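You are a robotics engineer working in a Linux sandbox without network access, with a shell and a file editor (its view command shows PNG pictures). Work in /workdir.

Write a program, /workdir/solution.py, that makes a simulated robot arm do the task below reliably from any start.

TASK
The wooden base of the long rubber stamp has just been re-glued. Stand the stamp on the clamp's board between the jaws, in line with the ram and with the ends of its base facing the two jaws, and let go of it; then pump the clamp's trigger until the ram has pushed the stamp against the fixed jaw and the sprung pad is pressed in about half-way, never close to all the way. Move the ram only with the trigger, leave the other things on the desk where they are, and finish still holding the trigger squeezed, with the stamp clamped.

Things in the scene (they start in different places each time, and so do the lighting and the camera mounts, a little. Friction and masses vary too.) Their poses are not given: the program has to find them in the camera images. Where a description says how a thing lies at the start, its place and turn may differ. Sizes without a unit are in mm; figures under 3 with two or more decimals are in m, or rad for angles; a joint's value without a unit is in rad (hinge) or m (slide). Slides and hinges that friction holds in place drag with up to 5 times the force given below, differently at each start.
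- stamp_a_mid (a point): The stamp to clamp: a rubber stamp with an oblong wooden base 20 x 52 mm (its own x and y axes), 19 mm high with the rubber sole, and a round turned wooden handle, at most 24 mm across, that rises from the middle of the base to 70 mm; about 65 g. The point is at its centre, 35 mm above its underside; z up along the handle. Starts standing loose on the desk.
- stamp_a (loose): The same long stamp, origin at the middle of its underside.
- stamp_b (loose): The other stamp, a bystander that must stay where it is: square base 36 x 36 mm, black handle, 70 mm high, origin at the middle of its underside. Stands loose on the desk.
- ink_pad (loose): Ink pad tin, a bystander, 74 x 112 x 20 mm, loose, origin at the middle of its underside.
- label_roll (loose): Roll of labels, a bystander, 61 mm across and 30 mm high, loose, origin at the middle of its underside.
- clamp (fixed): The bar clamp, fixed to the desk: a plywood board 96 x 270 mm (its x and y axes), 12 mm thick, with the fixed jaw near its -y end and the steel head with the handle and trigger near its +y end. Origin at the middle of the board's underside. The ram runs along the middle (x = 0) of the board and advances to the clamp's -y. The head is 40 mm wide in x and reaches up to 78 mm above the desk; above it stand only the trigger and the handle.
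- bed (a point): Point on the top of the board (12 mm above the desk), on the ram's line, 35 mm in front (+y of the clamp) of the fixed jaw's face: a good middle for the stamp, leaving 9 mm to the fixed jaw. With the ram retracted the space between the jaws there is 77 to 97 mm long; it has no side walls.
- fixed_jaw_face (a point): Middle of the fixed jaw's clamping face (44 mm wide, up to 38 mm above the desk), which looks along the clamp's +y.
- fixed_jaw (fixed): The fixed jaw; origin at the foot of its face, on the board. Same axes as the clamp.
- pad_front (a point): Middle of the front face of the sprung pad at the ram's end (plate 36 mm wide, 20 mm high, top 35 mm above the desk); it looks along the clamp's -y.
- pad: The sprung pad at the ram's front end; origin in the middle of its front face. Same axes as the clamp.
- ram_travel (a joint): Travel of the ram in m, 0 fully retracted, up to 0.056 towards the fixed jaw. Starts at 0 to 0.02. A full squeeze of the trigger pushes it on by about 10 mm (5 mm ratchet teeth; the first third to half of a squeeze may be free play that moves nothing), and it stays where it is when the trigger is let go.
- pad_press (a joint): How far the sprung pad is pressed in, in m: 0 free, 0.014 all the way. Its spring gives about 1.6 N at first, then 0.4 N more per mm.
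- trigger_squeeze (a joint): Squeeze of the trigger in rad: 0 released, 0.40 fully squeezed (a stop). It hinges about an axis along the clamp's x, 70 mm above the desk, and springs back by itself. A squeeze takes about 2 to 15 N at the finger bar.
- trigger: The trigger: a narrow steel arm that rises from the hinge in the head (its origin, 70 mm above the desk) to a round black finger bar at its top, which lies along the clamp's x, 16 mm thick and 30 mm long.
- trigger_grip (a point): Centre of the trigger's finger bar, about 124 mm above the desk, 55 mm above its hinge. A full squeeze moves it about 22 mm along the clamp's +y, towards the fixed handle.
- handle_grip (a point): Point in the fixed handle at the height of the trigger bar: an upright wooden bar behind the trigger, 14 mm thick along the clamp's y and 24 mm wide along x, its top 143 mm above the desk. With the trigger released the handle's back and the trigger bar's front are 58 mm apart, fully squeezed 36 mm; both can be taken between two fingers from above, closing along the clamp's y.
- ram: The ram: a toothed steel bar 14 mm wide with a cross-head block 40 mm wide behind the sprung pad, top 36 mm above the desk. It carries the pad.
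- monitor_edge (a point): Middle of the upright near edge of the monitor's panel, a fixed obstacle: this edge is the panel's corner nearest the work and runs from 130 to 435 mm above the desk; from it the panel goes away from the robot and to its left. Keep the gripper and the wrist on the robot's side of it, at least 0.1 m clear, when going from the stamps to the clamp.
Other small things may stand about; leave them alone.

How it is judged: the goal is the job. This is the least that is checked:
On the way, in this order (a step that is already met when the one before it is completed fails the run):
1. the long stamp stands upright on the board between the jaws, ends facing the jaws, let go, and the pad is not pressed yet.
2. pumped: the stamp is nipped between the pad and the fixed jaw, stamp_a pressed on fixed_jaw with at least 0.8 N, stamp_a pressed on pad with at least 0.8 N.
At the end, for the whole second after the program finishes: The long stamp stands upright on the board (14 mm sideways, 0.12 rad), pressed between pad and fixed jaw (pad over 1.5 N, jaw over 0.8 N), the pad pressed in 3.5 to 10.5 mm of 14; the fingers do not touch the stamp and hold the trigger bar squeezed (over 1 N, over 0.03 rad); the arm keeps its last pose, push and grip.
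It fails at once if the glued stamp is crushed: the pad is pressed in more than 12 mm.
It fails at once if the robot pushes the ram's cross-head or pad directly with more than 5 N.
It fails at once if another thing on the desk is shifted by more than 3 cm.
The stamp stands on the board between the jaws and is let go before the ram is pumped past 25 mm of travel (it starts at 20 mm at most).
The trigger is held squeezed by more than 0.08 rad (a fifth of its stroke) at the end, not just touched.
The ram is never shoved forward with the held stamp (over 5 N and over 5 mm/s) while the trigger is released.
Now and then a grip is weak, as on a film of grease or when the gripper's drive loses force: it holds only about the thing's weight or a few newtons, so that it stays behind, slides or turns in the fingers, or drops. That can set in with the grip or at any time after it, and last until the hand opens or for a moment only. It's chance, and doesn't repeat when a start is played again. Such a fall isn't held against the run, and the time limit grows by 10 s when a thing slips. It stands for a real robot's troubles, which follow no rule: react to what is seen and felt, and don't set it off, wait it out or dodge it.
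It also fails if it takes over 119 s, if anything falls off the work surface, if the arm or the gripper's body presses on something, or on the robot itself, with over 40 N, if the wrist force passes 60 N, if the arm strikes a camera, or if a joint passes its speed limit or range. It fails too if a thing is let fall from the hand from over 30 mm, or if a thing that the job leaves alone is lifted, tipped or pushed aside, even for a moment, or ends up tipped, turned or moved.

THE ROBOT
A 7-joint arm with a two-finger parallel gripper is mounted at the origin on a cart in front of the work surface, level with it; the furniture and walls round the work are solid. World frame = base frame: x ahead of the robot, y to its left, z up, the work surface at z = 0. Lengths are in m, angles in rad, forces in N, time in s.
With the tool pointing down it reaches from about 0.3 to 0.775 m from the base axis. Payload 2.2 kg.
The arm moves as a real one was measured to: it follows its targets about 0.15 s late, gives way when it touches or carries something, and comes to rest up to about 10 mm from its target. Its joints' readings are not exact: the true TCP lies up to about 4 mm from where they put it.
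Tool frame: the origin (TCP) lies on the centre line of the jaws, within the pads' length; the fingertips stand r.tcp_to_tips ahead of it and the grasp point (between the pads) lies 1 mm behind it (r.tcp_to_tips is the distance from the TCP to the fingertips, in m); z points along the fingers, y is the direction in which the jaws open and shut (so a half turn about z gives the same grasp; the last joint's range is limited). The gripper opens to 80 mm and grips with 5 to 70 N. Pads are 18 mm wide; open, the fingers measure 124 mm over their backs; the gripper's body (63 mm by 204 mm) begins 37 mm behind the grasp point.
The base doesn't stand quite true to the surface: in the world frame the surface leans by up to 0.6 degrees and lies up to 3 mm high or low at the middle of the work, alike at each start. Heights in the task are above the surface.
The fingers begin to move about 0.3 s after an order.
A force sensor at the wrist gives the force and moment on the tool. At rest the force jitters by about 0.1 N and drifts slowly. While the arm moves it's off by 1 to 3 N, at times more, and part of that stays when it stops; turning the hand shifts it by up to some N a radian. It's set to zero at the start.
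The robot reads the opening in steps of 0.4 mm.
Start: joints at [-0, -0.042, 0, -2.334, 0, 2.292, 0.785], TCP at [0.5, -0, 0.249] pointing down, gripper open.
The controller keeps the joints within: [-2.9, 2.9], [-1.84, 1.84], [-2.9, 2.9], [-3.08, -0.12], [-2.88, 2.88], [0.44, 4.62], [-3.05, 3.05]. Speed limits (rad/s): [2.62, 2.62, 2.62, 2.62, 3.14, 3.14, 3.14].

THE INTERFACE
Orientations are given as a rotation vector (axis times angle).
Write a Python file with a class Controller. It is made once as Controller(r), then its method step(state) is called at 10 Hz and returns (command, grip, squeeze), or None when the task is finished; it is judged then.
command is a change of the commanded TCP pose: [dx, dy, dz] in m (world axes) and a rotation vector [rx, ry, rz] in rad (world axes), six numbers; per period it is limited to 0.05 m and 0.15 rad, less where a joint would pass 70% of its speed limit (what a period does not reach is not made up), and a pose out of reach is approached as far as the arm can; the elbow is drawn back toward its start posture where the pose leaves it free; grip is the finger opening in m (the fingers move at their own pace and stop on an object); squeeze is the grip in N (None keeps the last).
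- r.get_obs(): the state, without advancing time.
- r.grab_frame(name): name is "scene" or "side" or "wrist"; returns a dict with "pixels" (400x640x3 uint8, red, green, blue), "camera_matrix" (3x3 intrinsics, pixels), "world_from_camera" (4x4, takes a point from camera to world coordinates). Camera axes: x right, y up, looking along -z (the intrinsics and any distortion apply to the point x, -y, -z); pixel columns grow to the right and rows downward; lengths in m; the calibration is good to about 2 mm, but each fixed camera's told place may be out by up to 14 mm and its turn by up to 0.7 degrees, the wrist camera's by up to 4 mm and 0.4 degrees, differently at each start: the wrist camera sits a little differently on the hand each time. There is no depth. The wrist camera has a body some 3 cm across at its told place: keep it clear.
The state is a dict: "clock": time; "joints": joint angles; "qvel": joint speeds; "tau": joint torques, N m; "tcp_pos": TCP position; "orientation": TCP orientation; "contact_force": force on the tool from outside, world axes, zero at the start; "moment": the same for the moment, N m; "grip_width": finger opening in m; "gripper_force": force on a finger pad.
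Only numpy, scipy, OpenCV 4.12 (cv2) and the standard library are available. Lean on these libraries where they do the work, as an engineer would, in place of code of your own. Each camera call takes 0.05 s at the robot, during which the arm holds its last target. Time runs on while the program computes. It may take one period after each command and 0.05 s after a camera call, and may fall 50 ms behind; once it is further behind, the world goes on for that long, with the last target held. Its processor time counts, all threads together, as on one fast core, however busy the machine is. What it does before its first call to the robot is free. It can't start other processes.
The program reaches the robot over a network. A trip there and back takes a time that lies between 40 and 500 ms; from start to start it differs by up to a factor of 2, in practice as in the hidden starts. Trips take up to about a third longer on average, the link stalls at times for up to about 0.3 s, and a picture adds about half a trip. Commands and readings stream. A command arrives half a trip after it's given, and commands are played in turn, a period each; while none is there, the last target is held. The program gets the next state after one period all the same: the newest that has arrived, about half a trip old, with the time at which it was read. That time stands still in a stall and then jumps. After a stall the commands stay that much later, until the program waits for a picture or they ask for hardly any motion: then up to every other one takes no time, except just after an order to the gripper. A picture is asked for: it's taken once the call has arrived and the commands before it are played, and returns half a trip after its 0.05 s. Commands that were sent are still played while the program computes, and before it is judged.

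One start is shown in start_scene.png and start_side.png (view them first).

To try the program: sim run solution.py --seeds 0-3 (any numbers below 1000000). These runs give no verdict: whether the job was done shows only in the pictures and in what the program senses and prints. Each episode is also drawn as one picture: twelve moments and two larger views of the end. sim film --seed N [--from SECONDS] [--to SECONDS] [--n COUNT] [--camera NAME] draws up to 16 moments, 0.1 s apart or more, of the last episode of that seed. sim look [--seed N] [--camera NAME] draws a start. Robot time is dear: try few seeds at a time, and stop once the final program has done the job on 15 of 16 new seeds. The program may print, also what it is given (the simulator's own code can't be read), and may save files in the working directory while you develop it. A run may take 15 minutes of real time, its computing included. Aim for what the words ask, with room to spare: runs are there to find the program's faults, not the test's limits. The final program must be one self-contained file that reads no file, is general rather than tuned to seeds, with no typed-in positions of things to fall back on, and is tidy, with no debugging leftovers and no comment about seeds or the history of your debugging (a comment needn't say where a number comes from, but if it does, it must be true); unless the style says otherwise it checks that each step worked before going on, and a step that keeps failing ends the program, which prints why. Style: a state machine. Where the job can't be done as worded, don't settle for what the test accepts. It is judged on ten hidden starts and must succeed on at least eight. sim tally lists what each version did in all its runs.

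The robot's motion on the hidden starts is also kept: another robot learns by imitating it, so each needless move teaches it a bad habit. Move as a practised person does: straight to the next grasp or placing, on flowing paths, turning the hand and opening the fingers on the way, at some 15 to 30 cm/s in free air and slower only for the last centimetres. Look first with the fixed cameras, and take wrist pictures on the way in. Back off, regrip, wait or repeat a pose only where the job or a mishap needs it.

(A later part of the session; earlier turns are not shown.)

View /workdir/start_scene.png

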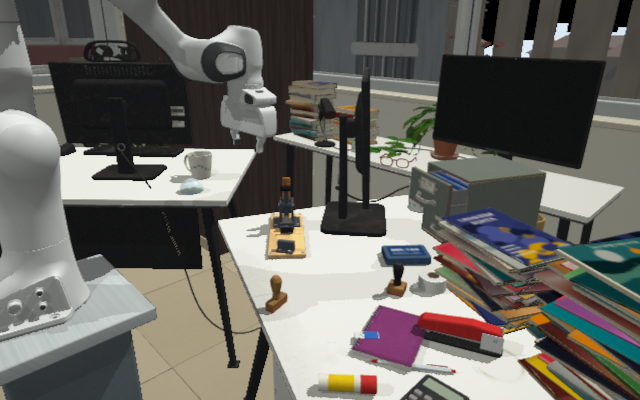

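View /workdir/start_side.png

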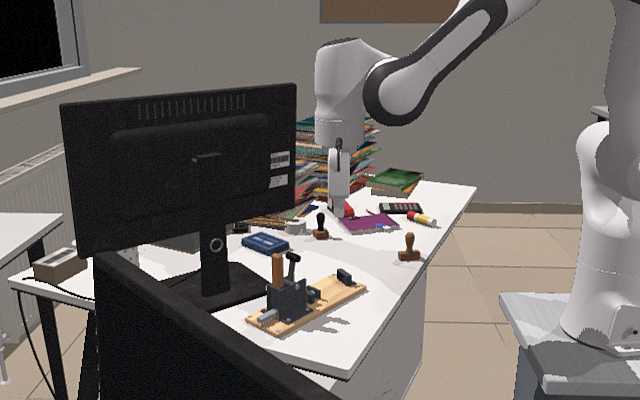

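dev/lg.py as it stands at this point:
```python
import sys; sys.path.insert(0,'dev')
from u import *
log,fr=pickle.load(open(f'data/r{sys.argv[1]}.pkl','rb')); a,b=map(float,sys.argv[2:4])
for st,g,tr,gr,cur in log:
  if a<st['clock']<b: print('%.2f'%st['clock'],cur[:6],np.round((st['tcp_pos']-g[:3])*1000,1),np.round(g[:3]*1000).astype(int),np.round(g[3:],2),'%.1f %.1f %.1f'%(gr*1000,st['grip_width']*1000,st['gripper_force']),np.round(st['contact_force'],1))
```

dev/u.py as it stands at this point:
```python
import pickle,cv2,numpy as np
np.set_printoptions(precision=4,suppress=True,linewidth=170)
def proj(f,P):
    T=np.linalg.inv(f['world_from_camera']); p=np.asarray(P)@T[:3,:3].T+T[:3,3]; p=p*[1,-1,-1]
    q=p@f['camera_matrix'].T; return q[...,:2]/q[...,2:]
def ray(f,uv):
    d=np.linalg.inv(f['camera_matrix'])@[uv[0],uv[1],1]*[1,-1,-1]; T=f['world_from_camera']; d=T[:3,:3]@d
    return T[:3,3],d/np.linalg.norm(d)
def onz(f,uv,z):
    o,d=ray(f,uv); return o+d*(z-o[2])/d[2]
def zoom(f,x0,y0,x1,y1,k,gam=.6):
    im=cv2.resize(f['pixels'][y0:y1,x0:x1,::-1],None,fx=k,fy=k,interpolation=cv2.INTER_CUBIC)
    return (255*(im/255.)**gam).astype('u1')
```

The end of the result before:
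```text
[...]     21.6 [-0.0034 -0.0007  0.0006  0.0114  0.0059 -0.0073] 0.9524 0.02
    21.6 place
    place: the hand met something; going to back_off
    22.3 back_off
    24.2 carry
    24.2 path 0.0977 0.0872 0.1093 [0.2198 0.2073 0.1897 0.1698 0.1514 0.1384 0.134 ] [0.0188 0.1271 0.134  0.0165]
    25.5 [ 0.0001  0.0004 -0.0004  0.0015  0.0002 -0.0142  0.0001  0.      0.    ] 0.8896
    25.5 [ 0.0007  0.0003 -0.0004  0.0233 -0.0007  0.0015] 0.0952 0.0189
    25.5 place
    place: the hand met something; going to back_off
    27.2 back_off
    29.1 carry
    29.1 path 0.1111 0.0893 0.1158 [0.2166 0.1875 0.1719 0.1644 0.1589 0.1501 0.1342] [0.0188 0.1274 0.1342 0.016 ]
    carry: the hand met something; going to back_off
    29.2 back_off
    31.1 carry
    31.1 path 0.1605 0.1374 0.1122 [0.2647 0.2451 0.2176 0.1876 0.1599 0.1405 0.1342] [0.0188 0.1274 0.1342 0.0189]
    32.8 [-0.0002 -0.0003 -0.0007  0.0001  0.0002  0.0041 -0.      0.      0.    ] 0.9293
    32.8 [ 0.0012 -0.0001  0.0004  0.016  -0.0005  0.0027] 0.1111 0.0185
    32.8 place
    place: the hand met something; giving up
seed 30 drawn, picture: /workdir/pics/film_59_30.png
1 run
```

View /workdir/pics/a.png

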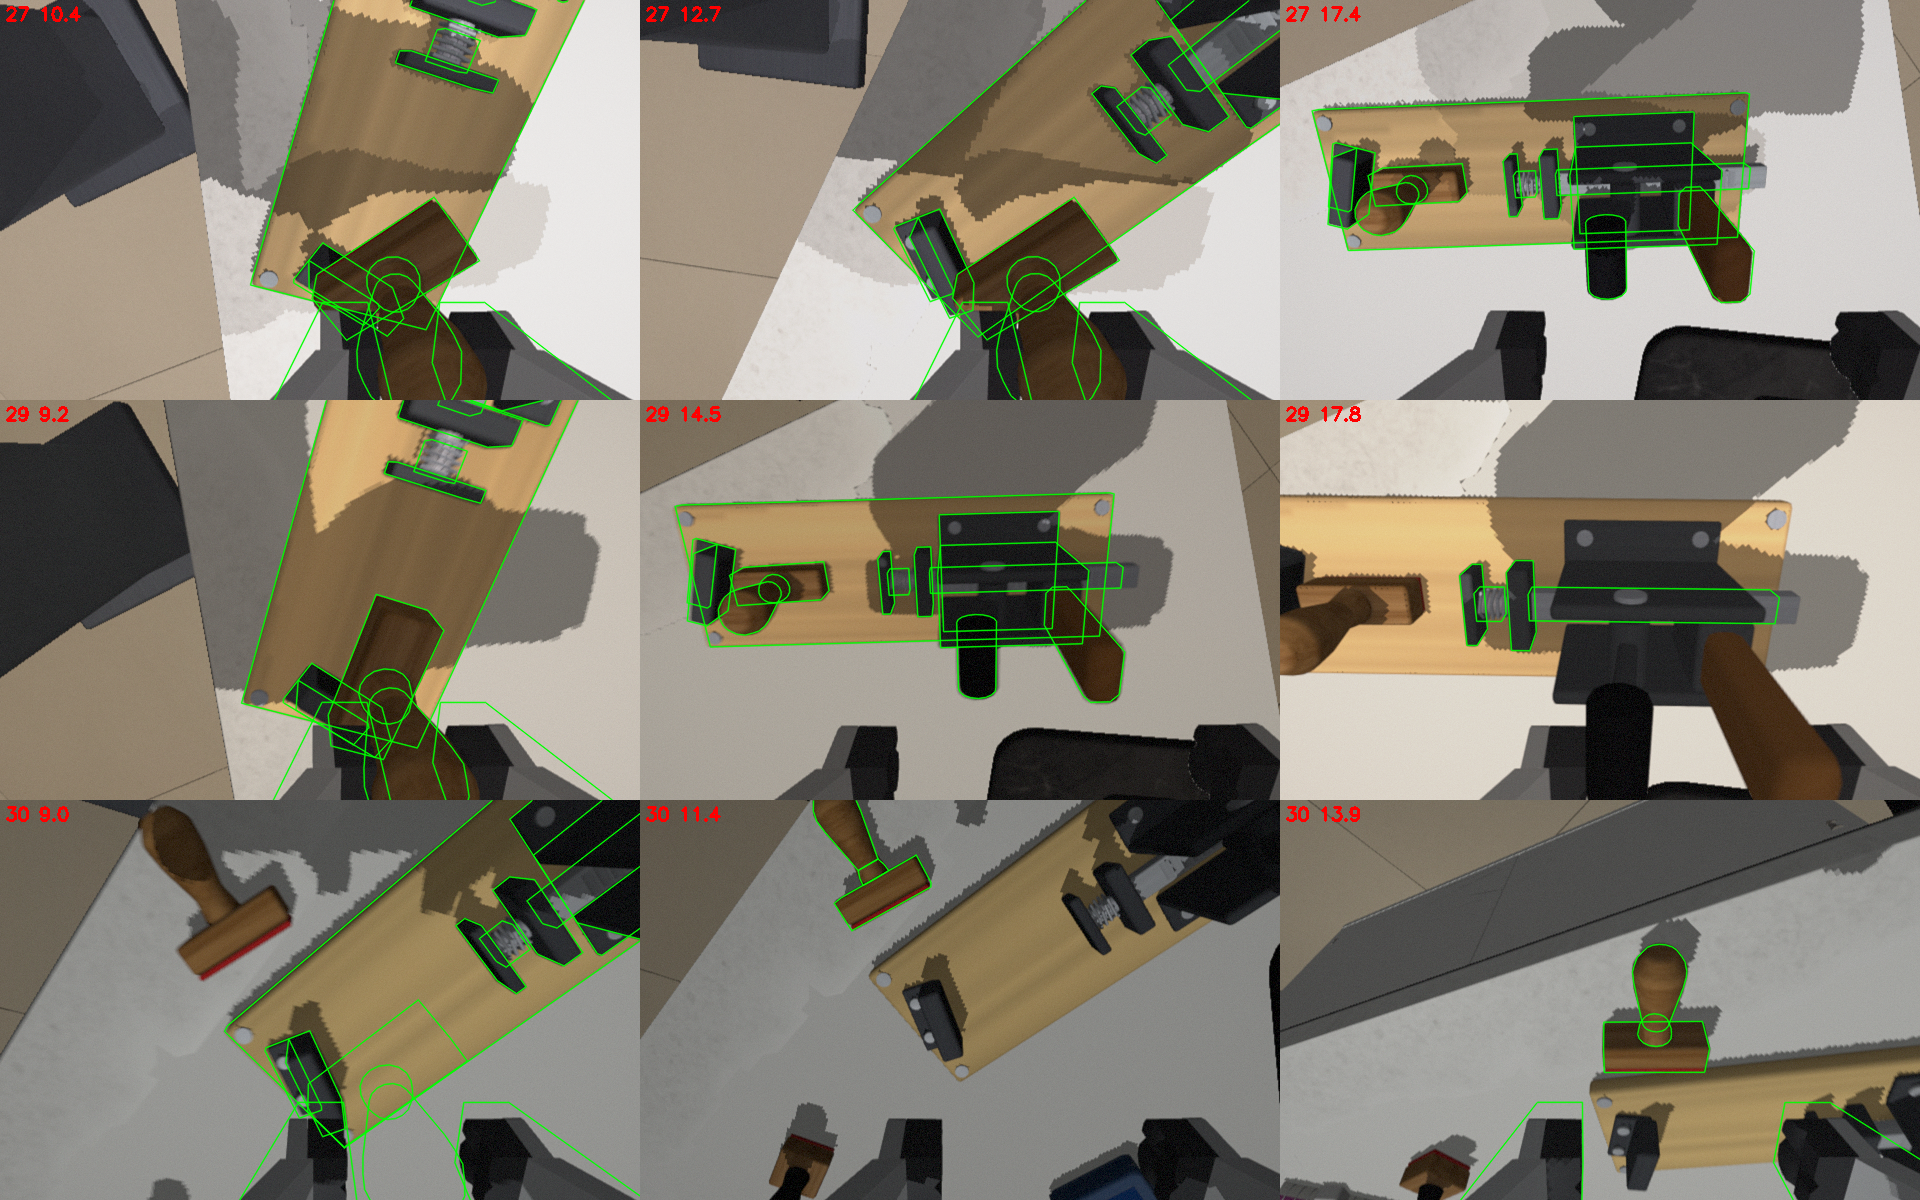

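```bash
cd /workdir; python3 dev/lg.py 30 19 23.6 | cut -c1-130; python3 - <<'E'
import sys; sys.path.insert(0,'dev')
from u import *
log,fr=pickle.load(open('data/r30.pkl','rb'))
for l in log:
    if 16.5<l[0]['clock']<23: print(round(l[0]['clock'],1),l[0]['joints'].round(2),l[2].round(3))
E
sim film --seed 30 --from 17 --to 24 --n 8 --camera side
```

```bash
cd /workdir; ls -t pics | head -2
```

```text
19.01 carry [-16.    6.6 -12.9] [ 433 -192  106] [ 0.73 -0.49 -0.  ] 0.0 20.0 29.8 [ 1.1 -1.  -1.5]
19.18 carry [-16.    5.7 -10. ] [ 436 -193  107] [ 0.64 -0.53 -0.  ] 0.0 20.0 29.8 [ 0.5 -0.2 -2.8]
19.27 carry [-17.1   5.7  -8.6] [ 439 -194  108] [ 0.55 -0.58 -0.  ] 0.0 20.0 29.8 [ 0.6 -0.7 -2. ]
19.38 carry [-18.1   5.9  -6.9] [ 441 -196  108] [ 0.46 -0.63 -0.  ] 0.0 20.0 29.8 [-0.3 -0.8 -0.7]
19.48 carry [-19.4   6.8  -5.3] [ 444 -197  109] [ 0.37 -0.67 -0.  ] 0.0 20.0 29.8 [ 0.8 -1.2 -0.4]
19.58 carry [-20.5   8.4  -3.4] [ 447 -198  109] [ 0.28 -0.72 -0.  ] 0.0 20.0 29.8 [-0.8 -1.2 -1. ]
19.68 carry [-20.7   9.8  -0.7] [ 450 -199  109] [ 0.19 -0.77 -0.  ] 0.0 20.0 29.8 [ 0.1  1.2 -2.1]
19.73 carry [-21.8  10.6   0.9] [ 453 -201  109] [ 0.11 -0.81 -0.  ] 0.0 20.0 29.8 [ 1.   0.2 -2.3]
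19.88 carry [-20.   10.7   4.5] [ 456 -202  109] [ 0.02 -0.86 -0.  ] 0.0 20.0 29.8 [-0.2 -1.  -0.7]
19.98 carry [-21.   11.8   5. ] [ 459 -203  109] [-0.07 -0.91 -0.  ] 0.0 20.0 29.8 [-0.6 -0.5 -1. ]
20.08 carry [-23.1  13.1   4.6] [ 462 -205  109] [-0.16 -0.95 -0.  ] 0.0 20.0 29.8 [-1.4 -1.2  0.5]
20.18 carry [-25.7  14.6   4.4] [ 465 -206  109] [-0.25 -1.   -0.  ] 0.0 20.0 29.8 [ 0.1 -0.1 -0.8]
20.26 carry [-27.5  15.7   4.9] [ 468 -208  109] [-0.34 -1.05 -0.  ] 0.0 20.0 29.8 [-1.6 -0.2 -0.6]
20.36 carry [-28.4  16.2   5.2] [ 472 -209  108] [-0.43 -1.09 -0.  ] 0.0 20.0 29.8 [ 0.3 -1.3  0.7]
20.48 carry [-29.5  16.8   3.2] [ 475 -211  108] [-0.5  -1.13 -0.  ] 0.0 20.0 29.8 [ 0.1 -0.3 -1.2]
20.58 carry [-28.6  17.8  -0. ] [ 478 -212  108] [-0.56 -1.16 -0.  ] 0.0 20.0 29.8 [-1.   0.5 -1.6]
20.69 carry [-24.   17.2  -3.9] [ 480 -213  108] [-0.58 -1.17 -0.  ] 0.0 20.0 29.8 [-0.9  0.2 -2.2]
20.76 carry [-19.7  16.3  -5.8] [ 481 -213  107] [-0.58 -1.17 -0.  ] 0.0 20.0 29.8 [ 0.1 -0.7 -1.8]
20.83 place [-15.1  15.   -7.5] [ 481 -213  107] [-0.58 -1.17 -0.  ] 0.0 20.0 29.8 [ 1.8  0.2 -1.7]
21.69 place [-19.8   7.1 -32.4] [ 482 -213  105] [-0.58 -1.17 -0.  ] 0.0 20.0 29.9 [ 0.9  2.5 -0.9]
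21.81 place [-21.4   6.3 -27.4] [ 484 -212  100] [-0.58 -1.17 -0.01] 0.0 20.0 29.9 [ 0.7  2.5 -1. ]
21.90 place [-23.2   5.6 -19.7] [ 485 -211   93] [-0.58 -1.17 -0.01] 0.0 20.0 29.9 [ 1.2  2.7 -0.7]
22.03 place [-23.9   5.3 -10.8] [ 486 -211   84] [-0.59 -1.17 -0.01] 0.0 20.0 29.9 [ 0.8  2.5 -1. ]
22.15 place [-25.9   5.5  -2.7] [ 486 -211   75] [-0.59 -1.17 -0.01] 0.0 20.0 30.0 [3.9 3.1 0.6]
22.25 place [-35.9   8.6  -4. ] [ 486 -211   67] [-0.59 -1.17 -0.01] 0.0 20.0 29.8 [2.1 0.  0.8]
22.34 back_o [ 0.2 -0.1 -0.1] [ 444 -201   56] [-0.58 -1.17 -0.  ] 0.0 20.0 29.1 [-1.6  2.8 24.2]
22.44 back_o [ 1.4 -1.1 -0.9] [ 442 -200   57] [-0.58 -1.17 -0.  ] 0.0 20.0 29.7 [-2.3  0.1 24.9]
22.50 back_o [ 6.4 -4.1 -3. ] [ 438 -197   59] [-0.58 -1.17 -0.  ] 0.0 20.0 29.7 [-3.8  0.6 28.1]
22.65 back_o [18.  -9.3 -7.3] [ 432 -193   62] [-0.58 -1.17 -0.  ] 0.0 20.4 28.1 [-2.7  2.6 31.8]
22.75 back_o [ 30.7 -15.9 -13.2] [ 425 -189   65] [-0.58 -1.17 -0.  ] 0.0 20.0 28.5 [ 2.   2.5 29.2]
22.81 back_o [ 39.7 -20.8 -18.9] [ 419 -185   68] [-0.58 -1.17 -0.  ] 0.0 19.7 29.3 [ 6.7  1.9 35. ]
22.95 back_o [ 39.7 -23.  -26.1] [ 415 -182   70] [-0.58 -1.17 -0.  ] 0.0 19.3 36.8 [19.8  2.5 39.3]
23.04 back_o [ 36.  -23.6 -27.8] [ 414 -181   71] [-0.58 -1.17 -0.  ] 0.0 19.3 35.0 [13.6  3.6 45.8]
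23.15 back_o [ 20.  -22.  -33.5] [ 413 -181   71] [-0.58 -1.17 -0.  ] 0.0 19.3 29.0 [6.1 0.9 2.2]
23.21 back_o [  5.5 -19.8 -41.1] [ 413 -181   71] [-0.58 -1.17 -0.  ] 0.0 18.9 44.1 [ 5.3  2.5 37. ]
23.33 back_o [ -6.  -17.3 -40.8] [ 413 -181   71] [-0.58 -1.17 -0.  ] 0.0 18.9 39.4 [ 4.2 -3.  22.8]
23.43 back_o [-14.3 -13.4 -40.8] [ 413 -181   71] [-0.58 -1.17 -0.  ] 0.0 18.9 38.5 [ 4.5 -2.8 19.7]
23.54 back_o [-21.4  -9.1 -40.8] [ 413 -181   71] [-0.58 -1.17 -0.  ] 0.0 18.9 37.9 [ 3.4 -2.2 16.7]
16.6 [-0.98  0.46  0.42 -2.47 -2.24  2.86 -0.04] [-0.015  0.005 -0.015 -0.035 -0.028  0.05 ]
16.7 [-0.99  0.47  0.43 -2.47 -2.24  2.86 -0.04] [-0.015  0.005 -0.015 -0.034 -0.027  0.05 ]
16.8 [-1.    0.47  0.43 -2.47 -2.24  2.86 -0.05] [-0.015  0.005 -0.015 -0.034 -0.026  0.05 ]
16.9 [-1.    0.47  0.44 -2.48 -2.24  2.85 -0.05] [-0.015  0.005 -0.015 -0.033 -0.024  0.05 ]
17.0 [-1.01  0.47  0.44 -2.48 -2.23  2.85 -0.05] [-0.015  0.005 -0.015 -0.033 -0.023  0.05 ]
17.1 [-1.01  0.47  0.45 -2.48 -2.23  2.85 -0.06] [-0.015  0.005 -0.015 -0.033 -0.022  0.05 ]
17.2 [-1.02  0.47  0.45 -2.48 -2.23  2.85 -0.07] [-0.015  0.006 -0.015 -0.032 -0.022  0.05 ]
17.3 [-1.02  0.47  0.45 -2.48 -2.22  2.85 -0.07] [-0.015  0.006 -0.015 -0.032 -0.022  0.05 ]
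17.4 [-1.02  0.47  0.46 -2.48 -2.22  2.85 -0.08] [-0.015  0.006 -0.015 -0.032 -0.022  0.05 ]
17.5 [-1.03  0.47  0.46 -2.48 -2.21  2.85 -0.08] [-0.015  0.006 -0.015 -0.032 -0.021  0.05 ]
17.6 [-1.03  0.47  0.46 -2.48 -2.2   2.85 -0.09] [-0.015  0.006 -0.015 -0.032 -0.021  0.05 ]
17.6 [-1.03  0.47  0.46 -2.48 -2.19  2.85 -0.1 ] [-0.015  0.006 -0.015 -0.032 -0.021  0.05 ]
17.7 [-1.03  0.46  0.46 -2.48 -2.1   2.85 -0.16] [-0.015  0.006 -0.015 -0.032 -0.021  0.05 ]
17.9 [-1.03  0.42  0.46 -2.5  -1.87  2.88 -0.31] [-0.015  0.006 -0.015 -0.032 -0.021  0.05 ]
17.9 [-1.03  0.39  0.46 -2.51 -1.74  2.89 -0.39] [-0.015  0.006 -0.015 -0.032 -0.021  0.05 ]
18.1 [-1.02  0.34  0.46 -2.54 -1.49  2.89 -0.54] [-0.015  0.006 -0.015 -0.032 -0.021  0.05 ]
18.1 [-1.02  0.32  0.47 -2.55 -1.36  2.89 -0.61] [-0.015  0.006 -0.014 -0.032 -0.021  0.05 ]
18.1 [-1.02  0.32  0.47 -2.55 -1.36  2.89 -0.61] [-0.015  0.006 -0.014 -0.032 -0.021  0.05 ]
18.4 [-1.04  0.28  0.53 -2.57 -0.85  2.84 -0.86] [-0.015  0.007 -0.014 -0.032 -0.021  0.05 ]
18.4 [-1.05  0.27  0.55 -2.57 -0.74  2.83 -0.9 ] [-0.015  0.007 -0.014 -0.032 -0.021  0.05 ]
18.5 [-1.06  0.26  0.56 -2.57 -0.66  2.81 -0.93] [-0.015  0.007 -0.014 -0.031 -0.021  0.05 ]
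18.7 [-1.08  0.26  0.59 -2.57 -0.51  2.79 -0.97] [-0.015  0.006 -0.013 -0.031 -0.021  0.05 ]
18.8 [-1.09  0.26  0.61 -2.56 -0.38  2.76 -1.  ] [-0.015  0.007 -0.013 -0.031 -0.021  0.049]
18.9 [-1.1   0.26  0.62 -2.55 -0.28  2.74 -1.02] [-0.015  0.007 -0.013 -0.031 -0.021  0.049]
19.0 [-1.11  0.26  0.63 -2.54 -0.18  2.73 -1.04] [-0.015  0.007 -0.012 -0.031 -0.021  0.049]
19.0 [-1.12  0.26  0.64 -2.53 -0.13  2.72 -1.05] [-0.015  0.007 -0.012 -0.03  -0.021  0.049]
19.2 [-1.14  0.26  0.66 -2.52  0.04  2.71 -1.07] [-0.015  0.007 -0.012 -0.03  -0.021  0.049]
19.3 [-1.16  0.26  0.67 -2.52  0.15  2.7  -1.08] [-0.015  0.007 -0.011 -0.03  -0.021  0.049]
19.4 [-1.18  0.26  0.69 -2.52  0.26  2.7  -1.09] [-0.015  0.007 -0.011 -0.03  -0.021  0.049]
19.5 [-1.2   0.26  0.7  -2.52  0.38  2.7  -1.11] [-0.015  0.007 -0.011 -0.03  -0.021  0.049]
19.6 [-1.22  0.26  0.73 -2.52  0.49  2.7  -1.14] [-0.015  0.007 -0.012 -0.029 -0.021  0.049]
19.7 [-1.25  0.26  0.75 -2.52  0.62  2.71 -1.17] [-0.014  0.007 -0.012 -0.029 -0.021  0.049]
19.7 [-1.26  0.26  0.77 -2.52  0.68  2.71 -1.19] [-0.014  0.006 -0.013 -0.029 -0.021  0.048]
19.9 [-1.31  0.26  0.82 -2.52  0.9   2.75 -1.27] [-0.014  0.006 -0.014 -0.029 -0.022  0.048]
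20.0 [-1.34  0.27  0.86 -2.52  1.05  2.78 -1.34] [-0.014  0.006 -0.015 -0.029 -0.022  0.048]
20.1 [-1.38  0.29  0.91 -2.52  1.24  2.82 -1.44] [-0.014  0.005 -0.015 -0.029 -0.022  0.048]
20.2 [-1.41  0.31  0.95 -2.52  1.42  2.85 -1.56] [-0.014  0.005 -0.015 -0.029 -0.022  0.048]
20.3 [-1.43  0.33  0.98 -2.5   1.6   2.86 -1.68] [-0.013  0.004 -0.015 -0.029 -0.022  0.048]
20.4 [-1.44  0.35  0.98 -2.48  1.82  2.87 -1.84] [-0.013  0.003 -0.015 -0.029 -0.022  0.048]
20.5 [-1.43  0.37  0.95 -2.47  2.08  2.84 -2.03] [-0.013  0.003 -0.015 -0.029 -0.022  0.047]
20.6 [-1.38  0.37  0.89 -2.46  2.27  2.78 -2.15] [-0.012  0.002 -0.015 -0.029 -0.022  0.047]
20.7 [-1.31  0.37  0.8  -2.46  2.45  2.7  -2.25] [-0.012  0.002 -0.013 -0.029 -0.023  0.047]
20.8 [-1.26  0.37  0.75 -2.47  2.56  2.66 -2.3 ] [-0.012  0.001 -0.012 -0.029 -0.023  0.047]
20.8 [-1.21  0.37  0.7  -2.47  2.66  2.6  -2.35] [ 0.004 -0.002 -0.004 -0.045 -0.05  -0.001]
21.7 [-0.28  0.35 -0.16 -2.5   2.86  2.42 -2.17] [ 0.004 -0.003  0.002 -0.05  -0.05  -0.05 ]
21.8 [-0.28  0.35 -0.16 -2.5   2.86  2.42 -2.17] [ 0.005 -0.004  0.005 -0.05  -0.05  -0.05 ]
21.9 [-0.28  0.35 -0.16 -2.5   2.86  2.42 -2.17] [ 0.005 -0.005  0.006 -0.05  -0.05  -0.05 ]
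22.0 [-0.28  0.35 -0.16 -2.5   2.86  2.42 -2.17] [ 0.005 -0.005  0.006 -0.05  -0.05  -0.05 ]
22.1 [-0.26  0.35 -0.18 -2.51  2.86  2.41 -2.16] [ 0.006 -0.005  0.006 -0.05  -0.05  -0.05 ]
22.2 [-0.16  0.36 -0.27 -2.53  2.86  2.41 -2.1 ] [ 0.01  -0.007  0.006 -0.05  -0.05  -0.05 ]
22.3 [-0.02  0.39 -0.39 -2.54  2.86  2.37 -2.02] [ 0.01  -0.007  0.007 -0.05  -0.05  -0.05 ]
22.4 [ 0.14  0.42 -0.54 -2.55  2.86  2.35 -1.93] [ 0.01  -0.007  0.007 -0.05  -0.05  -0.05 ]
22.5 [ 0.23  0.45 -0.61 -2.55  2.86  2.33 -1.88] [ 0.01  -0.008  0.007 -0.05  -0.05  -0.05 ]
22.6 [ 0.34  0.5  -0.7  -2.54  2.87  2.31 -1.81] [ 0.01  -0.008  0.008 -0.05  -0.05  -0.05 ]
22.8 [ 0.32  0.52 -0.68 -2.52  2.87  2.3  -1.81] [ 0.01  -0.008  0.009 -0.05  -0.05  -0.05 ]
22.8 [ 0.3   0.53 -0.66 -2.51  2.87  2.29 -1.82] [ 0.01  -0.008  0.011 -0.05  -0.05  -0.05 ]
22.9 [ 0.22  0.53 -0.6  -2.54  2.87  2.2  -1.87] [ 0.01  -0.008  0.011 -0.05  -0.05  -0.05 ]
picture: /workdir/pics/part_1_30.png
```

```text
part_1_30.png
a.png
```

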